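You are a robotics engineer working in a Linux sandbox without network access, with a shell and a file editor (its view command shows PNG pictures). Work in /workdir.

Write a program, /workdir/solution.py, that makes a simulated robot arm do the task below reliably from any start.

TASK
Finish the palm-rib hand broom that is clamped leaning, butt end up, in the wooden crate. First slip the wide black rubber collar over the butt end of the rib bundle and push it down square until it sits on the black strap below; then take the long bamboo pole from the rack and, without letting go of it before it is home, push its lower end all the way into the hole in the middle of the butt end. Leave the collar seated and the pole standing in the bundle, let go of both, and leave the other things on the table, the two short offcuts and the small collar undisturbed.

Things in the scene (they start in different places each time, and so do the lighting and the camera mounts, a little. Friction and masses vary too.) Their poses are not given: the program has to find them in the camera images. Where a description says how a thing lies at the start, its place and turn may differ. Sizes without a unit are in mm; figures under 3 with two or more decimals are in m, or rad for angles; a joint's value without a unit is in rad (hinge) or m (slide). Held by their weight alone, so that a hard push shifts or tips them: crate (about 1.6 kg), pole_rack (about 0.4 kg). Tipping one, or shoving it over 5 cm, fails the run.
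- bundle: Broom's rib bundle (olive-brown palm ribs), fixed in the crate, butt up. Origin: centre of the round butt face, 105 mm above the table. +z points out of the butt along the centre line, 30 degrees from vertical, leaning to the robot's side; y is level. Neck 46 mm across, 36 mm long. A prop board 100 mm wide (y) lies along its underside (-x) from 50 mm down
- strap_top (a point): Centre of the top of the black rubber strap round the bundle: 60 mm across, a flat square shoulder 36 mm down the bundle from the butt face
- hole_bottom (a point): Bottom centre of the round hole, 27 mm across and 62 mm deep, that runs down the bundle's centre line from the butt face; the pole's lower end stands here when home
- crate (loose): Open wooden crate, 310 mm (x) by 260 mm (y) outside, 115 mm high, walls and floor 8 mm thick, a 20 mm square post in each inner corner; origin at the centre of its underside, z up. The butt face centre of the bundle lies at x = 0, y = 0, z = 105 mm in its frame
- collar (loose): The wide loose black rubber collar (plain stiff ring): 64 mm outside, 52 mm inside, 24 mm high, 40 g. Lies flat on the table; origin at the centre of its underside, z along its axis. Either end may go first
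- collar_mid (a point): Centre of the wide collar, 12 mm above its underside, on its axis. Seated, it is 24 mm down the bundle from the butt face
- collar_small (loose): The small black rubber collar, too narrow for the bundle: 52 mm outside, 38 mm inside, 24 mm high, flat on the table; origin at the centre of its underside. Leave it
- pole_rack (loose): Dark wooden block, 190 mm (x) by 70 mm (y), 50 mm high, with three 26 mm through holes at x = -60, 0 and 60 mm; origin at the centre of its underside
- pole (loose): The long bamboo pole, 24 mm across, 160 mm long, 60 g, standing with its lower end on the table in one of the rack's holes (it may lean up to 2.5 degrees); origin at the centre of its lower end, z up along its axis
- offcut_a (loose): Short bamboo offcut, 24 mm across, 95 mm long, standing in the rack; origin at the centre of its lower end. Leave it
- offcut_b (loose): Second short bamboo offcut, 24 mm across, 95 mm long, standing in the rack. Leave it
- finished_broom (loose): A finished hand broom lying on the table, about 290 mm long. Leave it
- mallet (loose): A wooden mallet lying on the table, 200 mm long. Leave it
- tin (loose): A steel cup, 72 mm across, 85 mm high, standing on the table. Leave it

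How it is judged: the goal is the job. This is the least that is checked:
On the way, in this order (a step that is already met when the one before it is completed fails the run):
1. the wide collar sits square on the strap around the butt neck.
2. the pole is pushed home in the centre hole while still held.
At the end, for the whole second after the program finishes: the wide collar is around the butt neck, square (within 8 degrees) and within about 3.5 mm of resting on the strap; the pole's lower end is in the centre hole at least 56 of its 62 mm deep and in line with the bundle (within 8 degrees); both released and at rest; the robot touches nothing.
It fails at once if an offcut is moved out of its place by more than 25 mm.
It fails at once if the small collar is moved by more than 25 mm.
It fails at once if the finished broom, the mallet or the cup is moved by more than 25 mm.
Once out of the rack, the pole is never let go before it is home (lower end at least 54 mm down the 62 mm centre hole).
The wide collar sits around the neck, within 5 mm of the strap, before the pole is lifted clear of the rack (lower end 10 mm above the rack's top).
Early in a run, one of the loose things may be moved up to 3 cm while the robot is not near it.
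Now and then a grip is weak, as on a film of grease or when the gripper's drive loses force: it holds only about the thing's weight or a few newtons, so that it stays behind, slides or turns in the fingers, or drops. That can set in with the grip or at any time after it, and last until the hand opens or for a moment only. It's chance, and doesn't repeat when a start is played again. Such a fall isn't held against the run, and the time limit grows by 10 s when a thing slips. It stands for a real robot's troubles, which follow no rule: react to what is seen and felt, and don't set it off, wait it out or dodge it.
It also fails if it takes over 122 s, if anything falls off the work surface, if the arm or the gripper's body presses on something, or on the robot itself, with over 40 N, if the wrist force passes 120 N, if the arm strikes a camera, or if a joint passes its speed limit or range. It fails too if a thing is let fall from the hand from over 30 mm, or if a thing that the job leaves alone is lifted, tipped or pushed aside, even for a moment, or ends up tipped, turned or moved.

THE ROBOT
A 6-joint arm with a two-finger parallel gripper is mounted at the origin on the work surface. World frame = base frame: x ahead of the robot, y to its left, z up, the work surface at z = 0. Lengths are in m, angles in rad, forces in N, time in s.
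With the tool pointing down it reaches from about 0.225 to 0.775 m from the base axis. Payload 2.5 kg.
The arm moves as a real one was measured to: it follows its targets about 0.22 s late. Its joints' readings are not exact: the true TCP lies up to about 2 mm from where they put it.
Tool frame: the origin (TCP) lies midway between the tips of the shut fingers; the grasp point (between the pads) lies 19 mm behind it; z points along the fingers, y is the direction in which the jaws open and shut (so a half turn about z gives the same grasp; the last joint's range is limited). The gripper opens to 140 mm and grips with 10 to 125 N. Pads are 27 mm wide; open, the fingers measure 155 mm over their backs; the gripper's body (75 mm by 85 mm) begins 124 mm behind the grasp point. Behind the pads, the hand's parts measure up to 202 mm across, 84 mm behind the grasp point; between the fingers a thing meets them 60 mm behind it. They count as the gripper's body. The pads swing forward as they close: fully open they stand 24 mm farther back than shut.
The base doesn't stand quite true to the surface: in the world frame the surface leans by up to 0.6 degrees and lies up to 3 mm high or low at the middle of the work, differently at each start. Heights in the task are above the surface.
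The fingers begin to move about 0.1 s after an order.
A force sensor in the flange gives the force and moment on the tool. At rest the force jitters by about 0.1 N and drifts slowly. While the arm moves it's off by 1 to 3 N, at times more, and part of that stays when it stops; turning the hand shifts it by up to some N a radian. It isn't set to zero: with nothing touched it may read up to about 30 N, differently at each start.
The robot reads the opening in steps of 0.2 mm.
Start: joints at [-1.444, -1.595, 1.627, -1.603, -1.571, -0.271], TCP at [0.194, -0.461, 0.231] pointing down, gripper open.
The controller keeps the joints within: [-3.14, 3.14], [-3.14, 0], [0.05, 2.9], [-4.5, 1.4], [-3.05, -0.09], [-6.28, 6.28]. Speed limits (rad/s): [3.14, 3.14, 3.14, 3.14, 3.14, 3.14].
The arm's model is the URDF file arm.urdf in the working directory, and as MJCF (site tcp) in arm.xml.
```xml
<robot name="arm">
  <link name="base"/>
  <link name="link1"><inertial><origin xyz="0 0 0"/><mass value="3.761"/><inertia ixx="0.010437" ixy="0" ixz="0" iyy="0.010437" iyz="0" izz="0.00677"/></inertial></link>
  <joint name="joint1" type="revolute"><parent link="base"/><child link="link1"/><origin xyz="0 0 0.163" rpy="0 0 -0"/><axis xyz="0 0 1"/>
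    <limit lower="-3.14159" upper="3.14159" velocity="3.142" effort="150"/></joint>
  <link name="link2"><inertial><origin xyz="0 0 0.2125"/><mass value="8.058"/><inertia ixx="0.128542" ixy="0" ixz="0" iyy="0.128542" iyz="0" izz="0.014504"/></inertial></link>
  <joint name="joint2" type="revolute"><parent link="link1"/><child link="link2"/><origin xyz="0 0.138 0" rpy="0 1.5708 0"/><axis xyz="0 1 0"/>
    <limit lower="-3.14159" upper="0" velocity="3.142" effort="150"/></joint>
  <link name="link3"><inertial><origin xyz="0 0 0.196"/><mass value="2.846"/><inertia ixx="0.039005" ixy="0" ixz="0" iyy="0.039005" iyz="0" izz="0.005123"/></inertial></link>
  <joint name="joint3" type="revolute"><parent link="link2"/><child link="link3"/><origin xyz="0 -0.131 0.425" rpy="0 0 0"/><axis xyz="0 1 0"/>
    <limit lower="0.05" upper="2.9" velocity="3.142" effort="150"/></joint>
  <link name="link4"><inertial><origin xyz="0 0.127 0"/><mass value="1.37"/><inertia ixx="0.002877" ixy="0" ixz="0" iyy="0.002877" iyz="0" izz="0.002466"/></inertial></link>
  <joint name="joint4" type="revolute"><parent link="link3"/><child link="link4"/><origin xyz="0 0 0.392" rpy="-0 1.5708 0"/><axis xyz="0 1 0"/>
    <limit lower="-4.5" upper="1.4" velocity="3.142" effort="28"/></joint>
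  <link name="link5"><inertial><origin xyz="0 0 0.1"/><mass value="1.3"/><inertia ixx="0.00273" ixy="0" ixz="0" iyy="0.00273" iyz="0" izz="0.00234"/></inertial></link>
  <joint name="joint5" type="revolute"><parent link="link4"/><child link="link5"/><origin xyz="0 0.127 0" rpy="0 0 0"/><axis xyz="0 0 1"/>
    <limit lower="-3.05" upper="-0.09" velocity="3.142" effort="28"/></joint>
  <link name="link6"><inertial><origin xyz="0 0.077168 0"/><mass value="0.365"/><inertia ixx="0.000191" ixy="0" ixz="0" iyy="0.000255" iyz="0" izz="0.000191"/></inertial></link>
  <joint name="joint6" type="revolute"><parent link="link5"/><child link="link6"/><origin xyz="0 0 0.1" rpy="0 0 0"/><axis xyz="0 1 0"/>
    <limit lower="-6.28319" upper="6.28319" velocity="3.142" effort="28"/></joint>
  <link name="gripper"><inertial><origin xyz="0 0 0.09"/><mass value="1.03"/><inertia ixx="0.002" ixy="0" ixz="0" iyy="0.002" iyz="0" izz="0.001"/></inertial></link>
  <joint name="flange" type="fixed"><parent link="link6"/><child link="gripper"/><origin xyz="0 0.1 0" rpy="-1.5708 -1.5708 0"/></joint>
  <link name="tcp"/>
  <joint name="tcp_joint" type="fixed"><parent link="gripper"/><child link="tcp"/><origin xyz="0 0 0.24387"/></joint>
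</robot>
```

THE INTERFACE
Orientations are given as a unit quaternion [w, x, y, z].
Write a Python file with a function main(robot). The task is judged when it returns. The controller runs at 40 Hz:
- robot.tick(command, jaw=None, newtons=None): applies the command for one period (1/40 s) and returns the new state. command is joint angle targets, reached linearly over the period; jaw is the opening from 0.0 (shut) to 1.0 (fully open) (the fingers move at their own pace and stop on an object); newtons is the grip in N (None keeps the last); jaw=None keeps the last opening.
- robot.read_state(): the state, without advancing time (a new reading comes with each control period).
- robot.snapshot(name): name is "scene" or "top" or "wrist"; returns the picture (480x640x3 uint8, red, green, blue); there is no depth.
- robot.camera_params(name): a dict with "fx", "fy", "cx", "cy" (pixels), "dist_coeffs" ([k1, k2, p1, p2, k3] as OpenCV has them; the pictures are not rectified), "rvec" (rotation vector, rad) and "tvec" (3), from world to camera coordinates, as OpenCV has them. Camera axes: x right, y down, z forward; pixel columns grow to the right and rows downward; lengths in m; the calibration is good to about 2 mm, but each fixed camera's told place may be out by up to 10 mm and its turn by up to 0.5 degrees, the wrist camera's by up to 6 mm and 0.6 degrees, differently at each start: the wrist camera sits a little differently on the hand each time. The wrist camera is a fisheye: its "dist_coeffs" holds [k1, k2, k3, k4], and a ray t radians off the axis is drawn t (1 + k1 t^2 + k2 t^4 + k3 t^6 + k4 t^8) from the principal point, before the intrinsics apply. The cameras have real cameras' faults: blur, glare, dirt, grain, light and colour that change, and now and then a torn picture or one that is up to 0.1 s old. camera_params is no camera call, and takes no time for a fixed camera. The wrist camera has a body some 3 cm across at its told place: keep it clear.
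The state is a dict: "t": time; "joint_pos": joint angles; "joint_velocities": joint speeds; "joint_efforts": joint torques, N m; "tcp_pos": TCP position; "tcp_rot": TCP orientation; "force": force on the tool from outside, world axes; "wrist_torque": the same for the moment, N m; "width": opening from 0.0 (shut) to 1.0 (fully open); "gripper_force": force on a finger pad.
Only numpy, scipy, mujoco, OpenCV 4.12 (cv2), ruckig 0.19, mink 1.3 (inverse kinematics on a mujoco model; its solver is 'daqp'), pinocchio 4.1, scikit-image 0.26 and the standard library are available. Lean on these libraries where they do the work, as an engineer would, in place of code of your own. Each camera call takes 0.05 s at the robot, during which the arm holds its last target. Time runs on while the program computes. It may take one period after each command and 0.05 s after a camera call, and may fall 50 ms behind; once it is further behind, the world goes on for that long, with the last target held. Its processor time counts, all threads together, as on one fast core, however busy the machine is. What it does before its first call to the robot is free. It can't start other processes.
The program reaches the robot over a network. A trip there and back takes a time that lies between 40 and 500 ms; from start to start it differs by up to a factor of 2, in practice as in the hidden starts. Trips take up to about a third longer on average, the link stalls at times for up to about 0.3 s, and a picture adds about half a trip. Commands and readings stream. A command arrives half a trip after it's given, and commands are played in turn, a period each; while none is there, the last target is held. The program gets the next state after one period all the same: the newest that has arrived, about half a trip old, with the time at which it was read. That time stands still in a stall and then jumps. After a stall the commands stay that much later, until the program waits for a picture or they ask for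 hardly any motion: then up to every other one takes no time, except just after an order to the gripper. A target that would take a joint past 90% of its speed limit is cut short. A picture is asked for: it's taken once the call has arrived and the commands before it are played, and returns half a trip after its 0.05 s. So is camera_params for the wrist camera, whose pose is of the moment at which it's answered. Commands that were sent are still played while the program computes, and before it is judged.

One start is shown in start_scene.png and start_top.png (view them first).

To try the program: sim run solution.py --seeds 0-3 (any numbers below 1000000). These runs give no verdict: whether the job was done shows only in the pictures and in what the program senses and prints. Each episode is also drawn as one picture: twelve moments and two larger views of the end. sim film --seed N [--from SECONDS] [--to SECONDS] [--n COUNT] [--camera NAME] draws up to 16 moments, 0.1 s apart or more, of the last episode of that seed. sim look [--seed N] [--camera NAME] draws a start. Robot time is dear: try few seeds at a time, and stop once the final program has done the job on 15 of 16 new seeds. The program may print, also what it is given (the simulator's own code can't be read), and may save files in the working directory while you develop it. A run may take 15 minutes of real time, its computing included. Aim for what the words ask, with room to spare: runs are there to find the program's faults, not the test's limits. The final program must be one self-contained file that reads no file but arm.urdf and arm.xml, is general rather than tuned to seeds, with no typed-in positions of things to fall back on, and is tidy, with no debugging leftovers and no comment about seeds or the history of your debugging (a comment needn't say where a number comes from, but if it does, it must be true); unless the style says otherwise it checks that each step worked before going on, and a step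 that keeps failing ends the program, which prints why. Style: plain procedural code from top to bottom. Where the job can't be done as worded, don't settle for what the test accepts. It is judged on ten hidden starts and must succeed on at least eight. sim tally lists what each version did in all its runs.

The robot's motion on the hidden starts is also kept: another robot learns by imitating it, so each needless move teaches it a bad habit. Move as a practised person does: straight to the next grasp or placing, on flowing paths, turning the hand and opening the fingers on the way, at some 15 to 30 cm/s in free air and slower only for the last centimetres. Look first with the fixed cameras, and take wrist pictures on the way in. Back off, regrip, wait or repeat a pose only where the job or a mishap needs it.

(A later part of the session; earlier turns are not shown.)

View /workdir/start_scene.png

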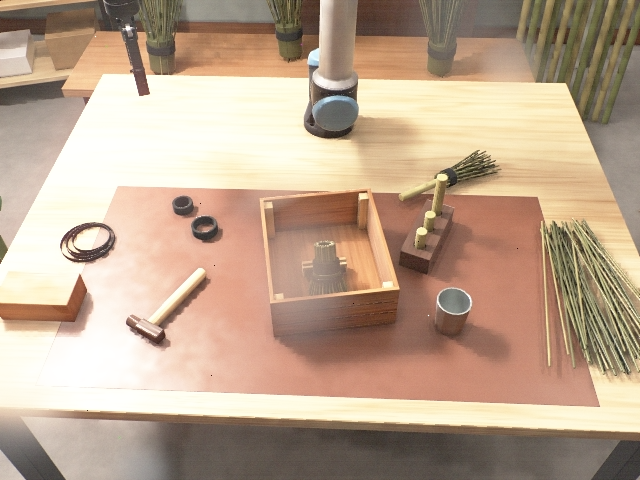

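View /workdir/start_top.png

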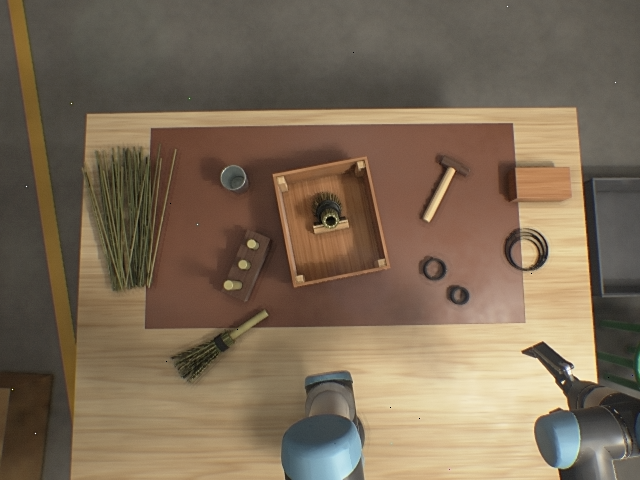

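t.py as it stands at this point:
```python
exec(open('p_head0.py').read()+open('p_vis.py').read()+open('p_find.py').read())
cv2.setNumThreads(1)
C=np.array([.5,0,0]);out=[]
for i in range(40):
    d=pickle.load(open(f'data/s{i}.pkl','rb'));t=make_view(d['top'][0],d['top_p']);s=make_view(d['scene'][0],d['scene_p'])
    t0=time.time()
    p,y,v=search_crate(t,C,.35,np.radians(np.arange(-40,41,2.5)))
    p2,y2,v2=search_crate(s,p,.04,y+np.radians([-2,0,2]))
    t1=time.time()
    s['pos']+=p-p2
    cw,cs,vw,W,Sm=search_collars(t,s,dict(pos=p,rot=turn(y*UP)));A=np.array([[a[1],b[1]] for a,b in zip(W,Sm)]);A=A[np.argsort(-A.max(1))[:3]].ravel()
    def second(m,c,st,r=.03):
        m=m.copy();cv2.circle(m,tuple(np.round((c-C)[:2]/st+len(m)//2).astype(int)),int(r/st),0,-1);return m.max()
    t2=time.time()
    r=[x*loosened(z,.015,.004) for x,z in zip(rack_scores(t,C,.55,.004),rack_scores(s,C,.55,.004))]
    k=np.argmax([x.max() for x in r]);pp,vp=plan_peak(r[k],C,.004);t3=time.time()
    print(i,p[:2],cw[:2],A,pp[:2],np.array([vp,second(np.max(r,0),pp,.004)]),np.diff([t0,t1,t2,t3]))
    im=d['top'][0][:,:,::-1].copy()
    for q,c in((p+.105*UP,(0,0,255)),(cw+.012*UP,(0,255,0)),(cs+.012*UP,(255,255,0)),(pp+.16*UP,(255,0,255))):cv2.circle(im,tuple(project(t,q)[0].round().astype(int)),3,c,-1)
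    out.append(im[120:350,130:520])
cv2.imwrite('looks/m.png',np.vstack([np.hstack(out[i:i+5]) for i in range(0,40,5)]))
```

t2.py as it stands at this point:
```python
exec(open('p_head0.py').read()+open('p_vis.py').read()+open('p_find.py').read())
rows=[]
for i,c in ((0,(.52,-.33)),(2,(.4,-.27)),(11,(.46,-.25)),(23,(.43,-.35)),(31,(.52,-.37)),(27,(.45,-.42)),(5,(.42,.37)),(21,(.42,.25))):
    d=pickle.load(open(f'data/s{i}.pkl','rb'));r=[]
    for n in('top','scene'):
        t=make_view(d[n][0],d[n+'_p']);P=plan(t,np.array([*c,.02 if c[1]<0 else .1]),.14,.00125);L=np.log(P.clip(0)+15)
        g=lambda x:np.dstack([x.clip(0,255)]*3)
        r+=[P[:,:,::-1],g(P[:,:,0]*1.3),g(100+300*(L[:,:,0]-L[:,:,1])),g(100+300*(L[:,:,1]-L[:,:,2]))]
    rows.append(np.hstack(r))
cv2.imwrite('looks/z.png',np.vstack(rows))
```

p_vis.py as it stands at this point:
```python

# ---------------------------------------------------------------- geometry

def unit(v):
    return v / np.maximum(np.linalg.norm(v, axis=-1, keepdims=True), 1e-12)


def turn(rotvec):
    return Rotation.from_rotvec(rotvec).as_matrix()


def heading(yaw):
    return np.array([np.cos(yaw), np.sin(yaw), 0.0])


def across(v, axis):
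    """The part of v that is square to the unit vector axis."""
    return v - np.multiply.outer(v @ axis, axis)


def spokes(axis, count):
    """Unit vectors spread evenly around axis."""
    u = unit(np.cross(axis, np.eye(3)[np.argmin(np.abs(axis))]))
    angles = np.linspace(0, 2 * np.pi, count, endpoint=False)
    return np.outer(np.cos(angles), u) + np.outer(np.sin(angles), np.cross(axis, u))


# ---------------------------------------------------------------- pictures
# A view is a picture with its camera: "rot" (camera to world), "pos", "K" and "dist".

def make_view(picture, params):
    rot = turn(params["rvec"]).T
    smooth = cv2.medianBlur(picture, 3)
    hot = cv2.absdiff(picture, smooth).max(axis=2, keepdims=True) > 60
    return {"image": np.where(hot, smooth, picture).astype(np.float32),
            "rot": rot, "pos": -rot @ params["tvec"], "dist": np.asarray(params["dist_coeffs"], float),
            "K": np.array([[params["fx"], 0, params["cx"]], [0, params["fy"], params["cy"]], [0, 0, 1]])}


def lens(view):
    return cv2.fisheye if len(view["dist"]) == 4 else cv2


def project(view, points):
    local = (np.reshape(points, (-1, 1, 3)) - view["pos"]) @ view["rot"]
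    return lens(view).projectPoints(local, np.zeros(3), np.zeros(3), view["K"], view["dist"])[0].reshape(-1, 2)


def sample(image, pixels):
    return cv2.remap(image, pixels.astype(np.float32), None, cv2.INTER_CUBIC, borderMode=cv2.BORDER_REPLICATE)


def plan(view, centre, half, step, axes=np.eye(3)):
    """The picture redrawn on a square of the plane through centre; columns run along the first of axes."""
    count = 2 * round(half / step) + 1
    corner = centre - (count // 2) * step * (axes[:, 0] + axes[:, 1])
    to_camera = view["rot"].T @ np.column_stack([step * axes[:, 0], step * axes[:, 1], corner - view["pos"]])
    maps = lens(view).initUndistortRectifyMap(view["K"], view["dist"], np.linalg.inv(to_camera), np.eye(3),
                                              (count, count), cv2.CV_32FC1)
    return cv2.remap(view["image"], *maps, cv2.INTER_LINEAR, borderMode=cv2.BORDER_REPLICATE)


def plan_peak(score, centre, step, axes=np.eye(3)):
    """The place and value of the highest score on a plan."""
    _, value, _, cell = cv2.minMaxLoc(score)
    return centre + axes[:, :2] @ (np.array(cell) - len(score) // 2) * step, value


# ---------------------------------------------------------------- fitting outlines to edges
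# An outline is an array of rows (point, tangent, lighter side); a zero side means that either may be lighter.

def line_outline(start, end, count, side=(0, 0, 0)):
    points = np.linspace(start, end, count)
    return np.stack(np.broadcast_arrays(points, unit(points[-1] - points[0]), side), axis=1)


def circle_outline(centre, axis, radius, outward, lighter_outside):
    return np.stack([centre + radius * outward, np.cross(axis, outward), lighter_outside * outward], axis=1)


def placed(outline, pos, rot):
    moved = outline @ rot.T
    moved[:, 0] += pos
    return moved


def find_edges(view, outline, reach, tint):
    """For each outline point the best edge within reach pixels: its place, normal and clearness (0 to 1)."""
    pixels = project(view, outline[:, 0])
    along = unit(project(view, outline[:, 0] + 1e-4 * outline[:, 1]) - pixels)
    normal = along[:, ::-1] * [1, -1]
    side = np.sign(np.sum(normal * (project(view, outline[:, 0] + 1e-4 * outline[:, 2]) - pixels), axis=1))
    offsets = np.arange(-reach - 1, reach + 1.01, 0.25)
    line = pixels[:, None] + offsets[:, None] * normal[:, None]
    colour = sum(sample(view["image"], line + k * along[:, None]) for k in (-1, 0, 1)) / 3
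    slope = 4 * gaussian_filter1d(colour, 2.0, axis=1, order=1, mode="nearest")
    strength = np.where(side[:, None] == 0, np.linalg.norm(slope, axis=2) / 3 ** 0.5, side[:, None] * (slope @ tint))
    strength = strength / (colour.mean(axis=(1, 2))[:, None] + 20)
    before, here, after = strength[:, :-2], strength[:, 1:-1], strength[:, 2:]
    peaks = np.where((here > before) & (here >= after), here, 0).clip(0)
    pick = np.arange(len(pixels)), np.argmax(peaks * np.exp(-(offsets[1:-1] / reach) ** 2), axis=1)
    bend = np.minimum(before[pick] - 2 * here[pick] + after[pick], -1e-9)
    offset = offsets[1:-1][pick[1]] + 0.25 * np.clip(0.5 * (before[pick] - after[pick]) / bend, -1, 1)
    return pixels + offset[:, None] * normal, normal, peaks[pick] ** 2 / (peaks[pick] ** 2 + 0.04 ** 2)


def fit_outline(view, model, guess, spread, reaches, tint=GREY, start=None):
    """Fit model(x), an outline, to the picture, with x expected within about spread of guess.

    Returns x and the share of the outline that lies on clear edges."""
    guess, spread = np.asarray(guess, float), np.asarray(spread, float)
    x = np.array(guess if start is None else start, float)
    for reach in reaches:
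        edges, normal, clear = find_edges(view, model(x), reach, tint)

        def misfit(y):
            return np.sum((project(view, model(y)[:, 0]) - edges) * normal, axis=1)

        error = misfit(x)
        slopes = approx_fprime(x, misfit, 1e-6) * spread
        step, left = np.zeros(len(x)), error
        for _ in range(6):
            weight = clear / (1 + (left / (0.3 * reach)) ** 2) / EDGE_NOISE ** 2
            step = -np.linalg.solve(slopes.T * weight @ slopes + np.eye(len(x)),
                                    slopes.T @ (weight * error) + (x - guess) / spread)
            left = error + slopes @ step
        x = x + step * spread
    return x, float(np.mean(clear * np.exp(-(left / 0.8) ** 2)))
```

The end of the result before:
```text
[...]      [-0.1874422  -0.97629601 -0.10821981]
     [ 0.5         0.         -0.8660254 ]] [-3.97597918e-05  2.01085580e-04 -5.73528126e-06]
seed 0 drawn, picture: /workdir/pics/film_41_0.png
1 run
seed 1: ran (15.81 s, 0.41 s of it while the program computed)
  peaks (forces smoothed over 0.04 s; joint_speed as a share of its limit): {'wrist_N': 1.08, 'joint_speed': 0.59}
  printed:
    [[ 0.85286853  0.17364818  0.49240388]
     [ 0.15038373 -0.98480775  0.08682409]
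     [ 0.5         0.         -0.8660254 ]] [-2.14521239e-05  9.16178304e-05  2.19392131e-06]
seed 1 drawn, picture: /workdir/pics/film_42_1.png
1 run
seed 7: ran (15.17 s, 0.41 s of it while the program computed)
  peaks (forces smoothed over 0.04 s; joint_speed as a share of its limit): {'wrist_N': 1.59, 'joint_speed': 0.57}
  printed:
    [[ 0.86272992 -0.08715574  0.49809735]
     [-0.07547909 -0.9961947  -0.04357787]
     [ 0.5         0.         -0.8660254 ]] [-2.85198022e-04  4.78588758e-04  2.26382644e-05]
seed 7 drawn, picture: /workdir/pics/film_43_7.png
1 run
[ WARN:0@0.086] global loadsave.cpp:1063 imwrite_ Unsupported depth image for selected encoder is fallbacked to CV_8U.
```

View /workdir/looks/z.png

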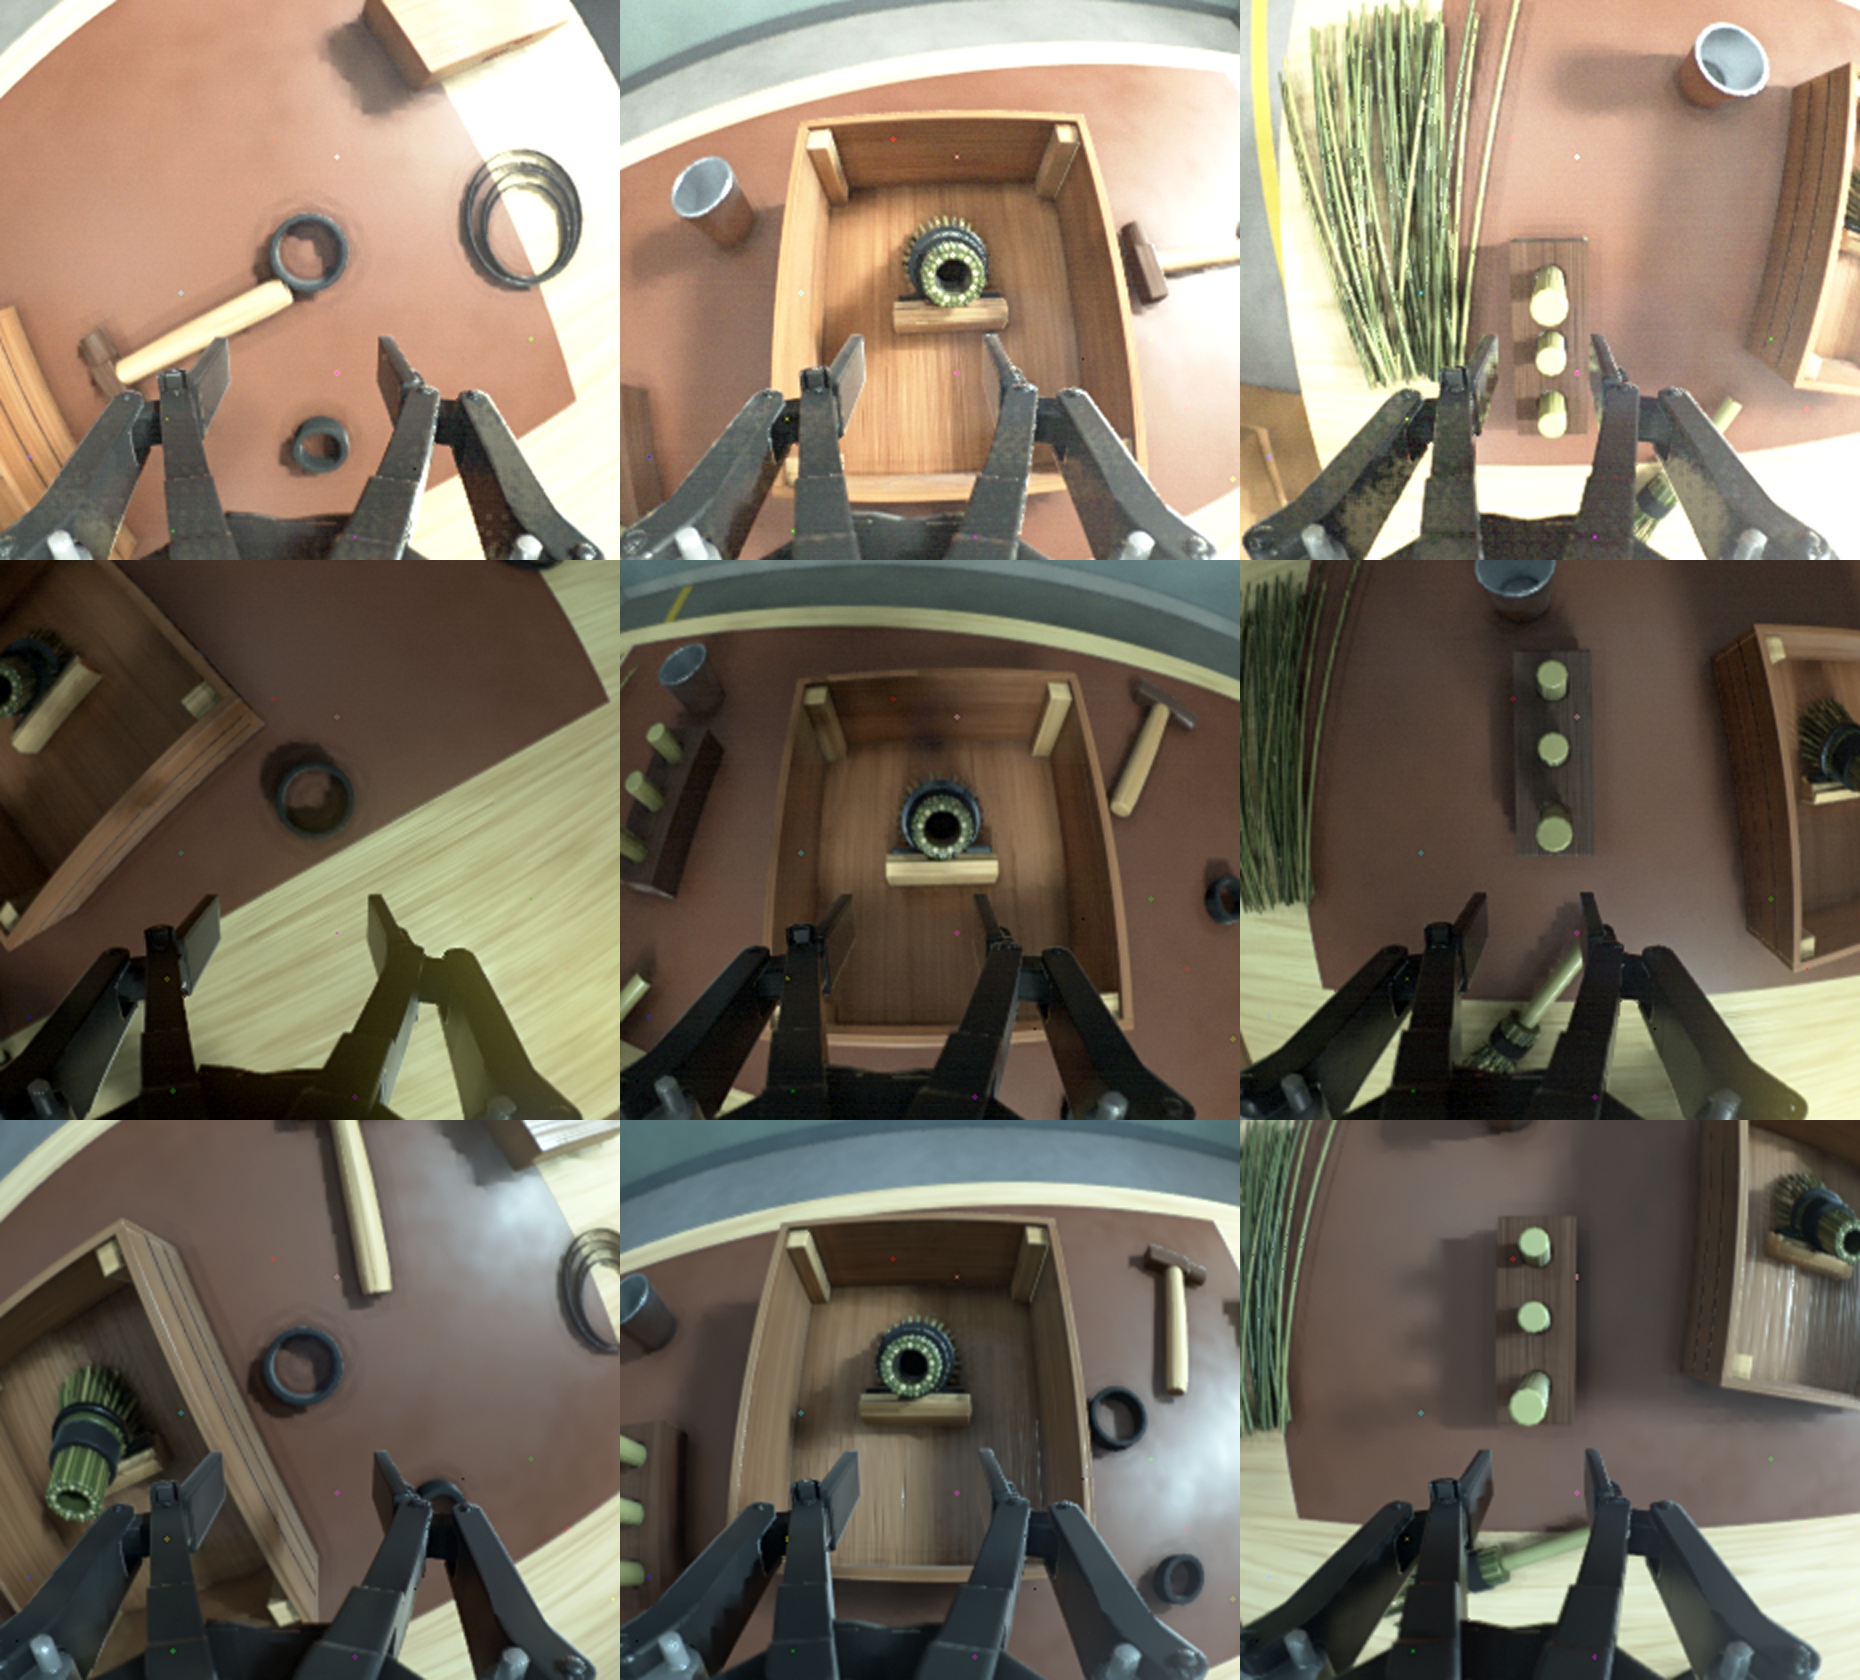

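```bash
cd /workdir; sed -i 's/keepdims=True) > 60/keepdims=True) > 70/' p_vis.py; cat > p_fit.py <<'E'


# ---------------------------------------------------------------- placing things in wrist pictures

def clear_of_hand(view, points):
    """Which points are not hidden behind the fingers."""
    pos, rot = view["tool"]
    eye, rays = (view["pos"] - pos) @ rot, (points - view["pos"]) @ rot
    crossing = eye + rays * ((0.018 - eye[0]) / np.minimum(rays[:, :1], -1e-6))
    return (crossing[:, 2] > np.minimum(0, 0.8 * (0.03 - np.abs(crossing[:, 1])))) | (np.abs(crossing[:, 1]) > 0.11)


def bundle_frame(crate):
    """The butt's centre, and the hand's orientation for pushing down the bundle, camera side up."""
    return crate["pos"] + BUTT_HEIGHT * crate["rot"][:, 2], crate["rot"] @ pointing_down(0) @ turn([0, BUNDLE_LEAN, 0])


def butt_outline(butt, axis):
    outward = spokes(axis, 32)
    return np.concatenate([circle_outline(butt, axis, HOLE_RADIUS, outward, 1),
                           circle_outline(butt, axis, NECK_RADIUS, outward, -1)])


def fit_crate(view, crate, half):
    """The crate's pose from its rim, looked for within half of where it was, and how well it matches."""
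    yaw = np.arctan2(crate["rot"][1, 0], crate["rot"][0, 0])
    pos, yaw, _ = search_crate(view, crate["pos"], half, yaw + 4 * half * np.linspace(-1, 1, 11))
    rim = []
    for inset, lighter in ((0, -1), (CRATE_WALL, 1)):
        corners = np.array([[*((CRATE_HALF - inset) * s), CRATE_HEIGHT] for s in ((1, 1), (-1, 1), (-1, -1), (1, -1))])
        rim += [line_outline(a, b, 32, lighter * unit(across(a + b, UP)))[1:-1]
                for a, b in zip(corners, np.roll(corners, 1, axis=0))]
    rim = placed(np.concatenate(rim), 0, turn(yaw * UP))
    rim = rim[clear_of_hand(view, rim[:, 0] + pos)]
    x, match = fit_outline(view, lambda x: placed(rim, x[:3], turn(x[3:])), [*pos, 0, 0, 0],
                           [0.01, 0.01, 0.004, 0.005, 0.005, 0.05], (6, 4, 3, 2, 1.5))
    return {"pos": x[:3], "rot": turn(x[3:]) @ turn(yaw * UP)}, match


def fit_hole(view, crate):
    """The crate's pose shifted across the bundle to put its hole where it is seen, and how well that matches."""
    butt, rot = bundle_frame(crate)
    mouth = circle_outline(butt, rot[:, 2], HOLE_RADIUS, spokes(rot[:, 2], 40), 1)
    x, match = fit_outline(view, lambda x: circle_outline(butt + rot[:, :2] @ x[:2], rot[:, 2], x[2], mouth[:, 2], 1),
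                           [0, 0, HOLE_RADIUS], [0.003, 0.003, 0.001], (4, 3, 2, 1.5))
    return {"pos": crate["pos"] + rot[:, :2] @ x[:2], "rot": crate["rot"]}, match


def collar_outline(middle, axis, eye, swell=0.0, first_axis=None):
    """The silhouette of the wide collar as seen from eye; swell allows for blur making it look thicker."""
    outward = spokes(axis, 48)
    parts = []
    for radius, side in zip(COLLAR_RADII, (1, -1)):
        sight = eye - middle - radius * outward
        ends = -side * np.sign(np.sum(sight * outward, axis=1) * (sight @ axis))
        parts.append(circle_outline(np.outer(ends * COLLAR_HEIGHT / 2, axis), axis, radius, outward, side))
    return np.concatenate(parts)


def swollen(outline, amount):
    """The outline moved toward its lighter side, as blur and exposure move it."""
    moved = outline.copy()
    moved[:, 0] += amount * outline[:, 2]
    return moved


def fit_collar(view, middle, axis=UP):
    """The middle of the wide collar lying near middle, and how well it matches."""
    outline = collar_outline(middle, axis, view["pos"])
    x, match = fit_outline(view, lambda x: placed(swollen(outline, x[3]), x[:3], np.eye(3)), [*middle, 0],
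                           [0.005, 0.005, 0.002, 0.0005], (3, 2, 1.5), RED)
    return x[:3], match
E
cat > dbg.py <<'E'
import pickle,time
np.set_printoptions(precision=2,suppress=True,linewidth=170)
_fo=fit_outline;SHOW=[]
def fit_outline(view,model,*a,**k):
    x,m=_fo(view,model,*a,**k);o=model(x);u=project(view,o[:,0]);c=(u.max(0)+u.min(0))/2;h=max(np.ptp(u,axis=0))/2*1.2+8;S=180/h
    A=np.array([[S,0,180-S*c[0]],[0,S,180-S*c[1]]]);im=cv2.warpAffine(view['image'][:,:,::-1],A,(360,360),flags=cv2.INTER_CUBIC)
    im=(im*max(1,200/np.percentile(im,99))).clip(0,255).astype(np.uint8)
    for q in u@A[:,:2].T+A[:,2]:cv2.circle(im,tuple(q.round().astype(int)),1,(0,0,255),-1)
    cv2.putText(im,'%.2f'%m,(3,15),0,.5,(0,255,255));SHOW.append(im);return x,m
def show(n=5,L=None):
    L=list(SHOW if L is None else L);L+=[L[0]*0]*(-len(L)%n);cv2.imwrite('looks/z.png',np.vstack([np.hstack(L[i:i+n]) for i in range(0,len(L),n)]))
E
cat > t.py <<'E'
exec(''.join(open(f+'.py').read() for f in 'p_head p_vis p_find p_fit p_arm dbg'.split()))
for s in (0,1,7):
    d=pickle.load(open(f'data/v{s}.pkl','rb'));print(s)
    for k,v in enumerate(d['V']):
        t=time.time();c,m=fit_crate(v,dict(pos=d['p'],rot=turn(d['y']*UP)),.05);c2,m2=fit_hole(v,c) if k in(1,2,3) else (c,0)
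        print(bundle_frame(c)[0]*1e3,Rotation.from_matrix(c['rot']).as_euler('xyz',degrees=True),bundle_frame(c2)[0]*1e3,np.array([m,m2,time.time()-t]))
    v=d['V'][0];p,sc=plan_peak(collar_score(v,d['c'],.06,.002),d['c'],.002);q,m=fit_collar(v,p);print(p*1e3,q*1e3,sc,m,collar_score(v,p,.01,.002,SMALL_COLLAR_RADII).max())
    print(search_rack(d['V'][4],d['top']*[1,1,0],.2,.002),d['top'],d['lay'])
show(5)
E
python t.py
```

View /workdir/looks/z.png

```text
0
[561.03  78.2  108.19] [  0.12  -0.03 -10.16] [561.03  78.2  108.19] [0.75 0.   0.03]
[568.28  62.38 109.14] [ -0.05   0.04 -10.49] [568.69  61.85 109.43] [0.71 0.84 0.03]
[568.11  60.69 109.7 ] [ -0.05   0.04 -10.52] [568.67  60.2  110.06] [0.75 0.95 0.03]
[569.06  59.82 108.99] [  0.04   0.01 -10.14] [569.54  59.07 109.33] [0.67 0.9  0.03]
[570.95  61.21 107.73] [  0.32   0.17 -10.58] [570.95  61.21 107.73] [0.5  0.   0.02]
[ 579.5 -365.5   12. ] [ 578.83 -366.85   11.96] 0.6992353796958923 0.46790911456839906 0.39186835
(array([0.53, 0.44, 0.16]), (np.float64(0.0), -2, -1), 0.8004656512145769) [0.54 0.44 0.16] (np.float64(0.0), -2, -1)
1
[555.1  -68.58 103.46] [ 0.4   0.61 11.29] [555.1  -68.58 103.46] [0.73 0.   0.03]
[557.12 -73.06 104.63] [-0.19  0.1  11.28] [557.61 -72.75 104.95] [0.77 0.98 0.03]
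[555.14 -74.96 105.07] [-0.06  0.07 11.  ] [556.08 -74.46 105.66] [0.82 0.99 0.03]
[557.29 -75.18 105.5 ] [-0.1  -0.02 11.33] [558.27 -74.74 106.11] [0.82 0.95 0.03]
[558.15 -72.15 107.86] [-0.15  0.29 10.85] [558.15 -72.15 107.86] [0.74 0.   0.02]
[ 356.  -231.5   12. ] [ 352.91 -232.05   11.8 ] 0.6595502495765686 0.44933164350569493 0.26918575
(array([0.51, 0.25, 0.16]), (np.float64(0.0), 1, 2), 0.9481921632403159) [0.51 0.26 0.16] (np.float64(0.0), 1, 2)
7
[593.13 -61.54 106.81] [ 0.1  -0.05 -5.72] [593.13 -61.54 106.81] [0.83 0.   0.02]
[616.82 -53.07 106.81] [-0.06 -0.04 -5.62] [616.97 -52.98 106.89] [0.82 0.97 0.03]
[616.65 -54.96 107.3 ] [ 0.05 -0.01 -5.83] [616.83 -54.88 107.4 ] [0.91 0.98 0.03]
[618.03 -55.   107.08] [ 0.05  0.02 -5.35] [618.07 -55.39 107.12] [0.76 0.97 0.03]
[613.93 -54.01 107.52] [ 0.05 -0.13 -6.56] [613.93 -54.01 107.52] [0.77 0.   0.03]
[ 587.5 -244.5   12. ] [ 587.73 -247.53   11.15] 0.6787332892417908 0.5222166420920821 0.311601
(array([0.46, 0.24, 0.16]), (np.float64(-0.08726646259971647), 1, 2), 0.8994228025455021) [0.47 0.23 0.16] (np.float64(0.0), 1, 2)
```

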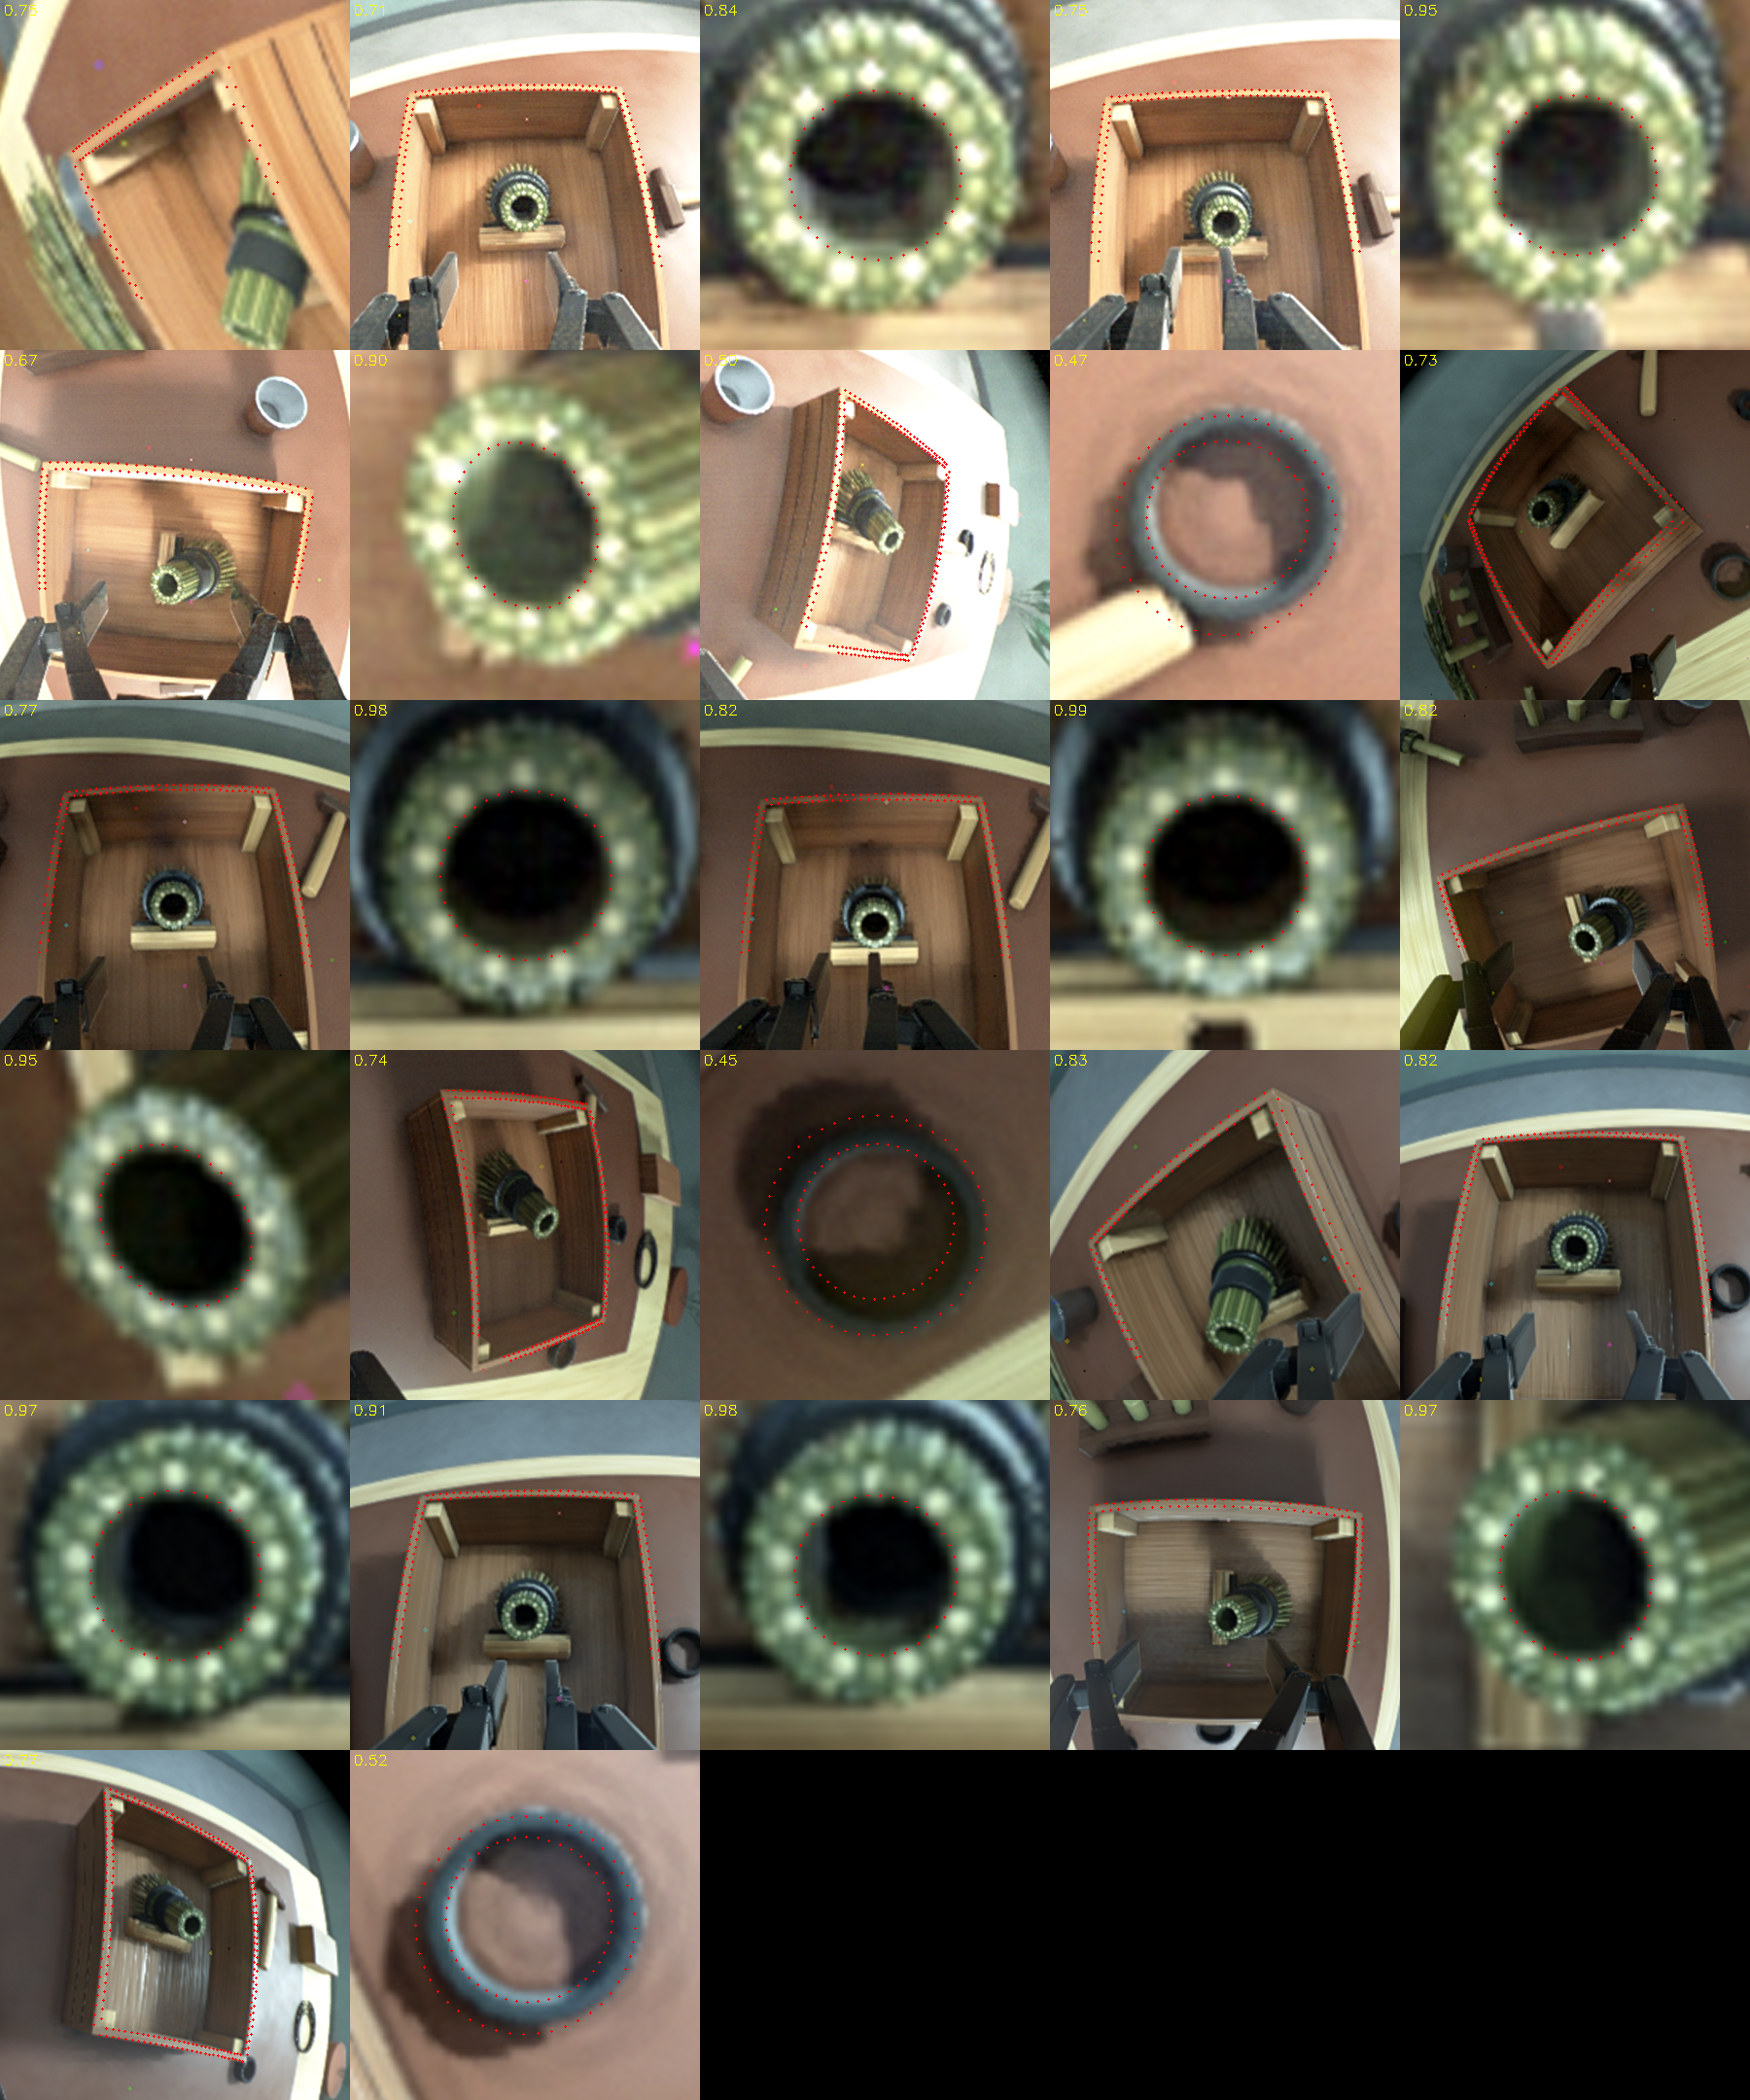

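```bash
cd /workdir; cat > p_probe.py <<'E'
import pickle
np.set_printoptions(precision=2,suppress=True,linewidth=170)
def main(robot):
    cv2.setNumThreads(1)
    arm=connect(robot);t=fixed_view(arm,'top');calibrate_wrist(arm)
    p,y,v=search_crate(t,WORK_CENTRE,.35,np.radians(np.arange(-40,41,2.5)))
    R=pointing_down(y)@turn([0,BUNDLE_LEAN,0]);b=p+.105*UP;P=b-.1*R[:,2]
    def look(n):
        for k in range(n):
            v=wrist_view(arm);c,m=fit_crate(v,dict(pos=p,rot=turn(y*UP)),.05);c,m=fit_hole(v,c);print(arm['state']['t'],bundle_frame(c)[0]*1e3,(v['tool'][0]-arm['pos'])*1e3)
    move(arm,[(P,R,FREE_SPEED)]);look(2)
    for d in([0,.03,0],[0,-.03,0],[0,.002,0],[.03,0,0],[-.03,0,0],[0,0,.03],[0,0,-.03]):
        print(d);move(arm,[(arm['pos']+d,R,NEAR_SPEED)]);hold(arm,.3);look(1)
    move(arm,[(P+[0,.15,0],R,FREE_SPEED)],.024)
    for k in range(22):hold(arm,.05);print(arm['state']['t'],(arm['state']['tcp_pos']-arm['pos'])*1e3,opening(arm),arm['state']['force'])
E
cat p_head.py p_vis.py p_find.py p_fit.py p_arm.py p_probe.py > probe1.py; sim run probe1.py --seeds 7
```

```text
seed 7: ran (22.33 s, 0.07 s of it while the program computed)
  peaks (forces smoothed over 0.04 s; joint_speed as a share of its limit): {'wrist_N': 1.09, 'joint_speed': 0.22}
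  printed:
    4.35 [618.03 -53.56 106.74] [-0.16 -0.18  0.  ]
    5.1917 [617.07 -54.76 106.83] [-0.   -0.01  0.  ]
    [0, 0.03, 0]
    7.15 [617.2  -54.84 107.13] [-0.  0.  0.]
    [0, -0.03, 0]
    9.1167 [617.07 -54.88 106.81] [-0.    0.    0.01]
    [0, 0.002, 0]
    10.7 [617.11 -54.74 106.88] [ 0.   -0.    0.01]
    [0.03, 0, 0]
    12.725 [617.18 -55.04 106.89] [-0.02  0.01  0.01]
    [-0.03, 0, 0]
    14.7083 [617.04 -54.81 106.85] [ 0.01 -0.    0.02]
    [0, 0, 0.03]
    16.6583 [616.94 -55.09 106.89] [-0.01 -0.   -0.  ]
    [0, 0, -0.03]
    18.6 [617.06 -54.83 106.77] [-0.01  0.    0.01]
    19.6833 [  0.82 -65.25  -0.24] 0.024035 [-0.97 -9.77  0.43]
    19.7333 [  0.84 -52.65  -0.24] 0.024035 [-0.14 -9.54  0.47]
    19.7833 [  0.8  -40.91  -0.2 ] 0.024035 [ -1.33 -10.06   0.08]
    19.8333 [  0.72 -30.5   -0.17] 0.024035 [-1.25 -8.02  0.77]
    19.875 [  0.61 -23.16  -0.15] 0.024035 [-0.87 -8.31  0.78]
    19.9167 [  0.5  -17.14  -0.1 ] 0.024035 [-1.4  -8.52  0.66]
    19.9667 [  0.36 -11.64  -0.09] 0.024035 [-1.8  -9.25  0.76]
    20.0417 [ 0.2  -6.25 -0.03] 0.024035 [-1.11 -9.97  0.5 ]
    20.0833 [ 0.15 -4.37  0.01] 0.024035 [-1.07 -9.48  1.27]
    20.1417 [ 0.08 -2.64  0.  ] 0.024035 [-1.73 -9.09  1.08]
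    20.1917 [ 0.05 -1.71 -0.03] 0.024035 [-0.89 -9.6   0.94]
    20.2333 [ 0.04 -1.16 -0.  ] 0.024035 [-0.92 -9.31  0.62]
    20.2917 [ 0.02 -0.69 -0.01] 0.024035 [-1.14 -9.69  0.52]
    20.325 [ 0.01 -0.51  0.01] 0.024035 [ -1.06 -10.01   0.39]
    20.3833 [ 0.01 -0.32  0.01] 0.024035 [ -1.15 -10.2    0.6 ]
    20.4333 [ 0.   -0.19  0.01] 0.024035 [ -0.93 -10.34   0.29]
    20.4917 [ 0.   -0.1   0.01] 0.024035 [-0.95 -9.95  1.04]
    20.5333 [-0.   -0.07 -0.  ] 0.024035 [ -1.08 -10.02   0.83]
    20.575 [-0.01 -0.03 -0.  ] 0.024035 [ -0.89 -10.41   0.77]
    20.6333 [ 0.   -0.02  0.  ] 0.024035 [ -1.17 -10.14   0.91]
    20.675 [ 0.   -0.01  0.01] 0.024035 [ -1.03 -10.12   0.79]
    20.7167 [ 0.   -0.02  0.  ] 0.024035 [ -1.34 -10.14   0.47]
seed 7 drawn, picture: /workdir/pics/film_44_7.png
1 run
```

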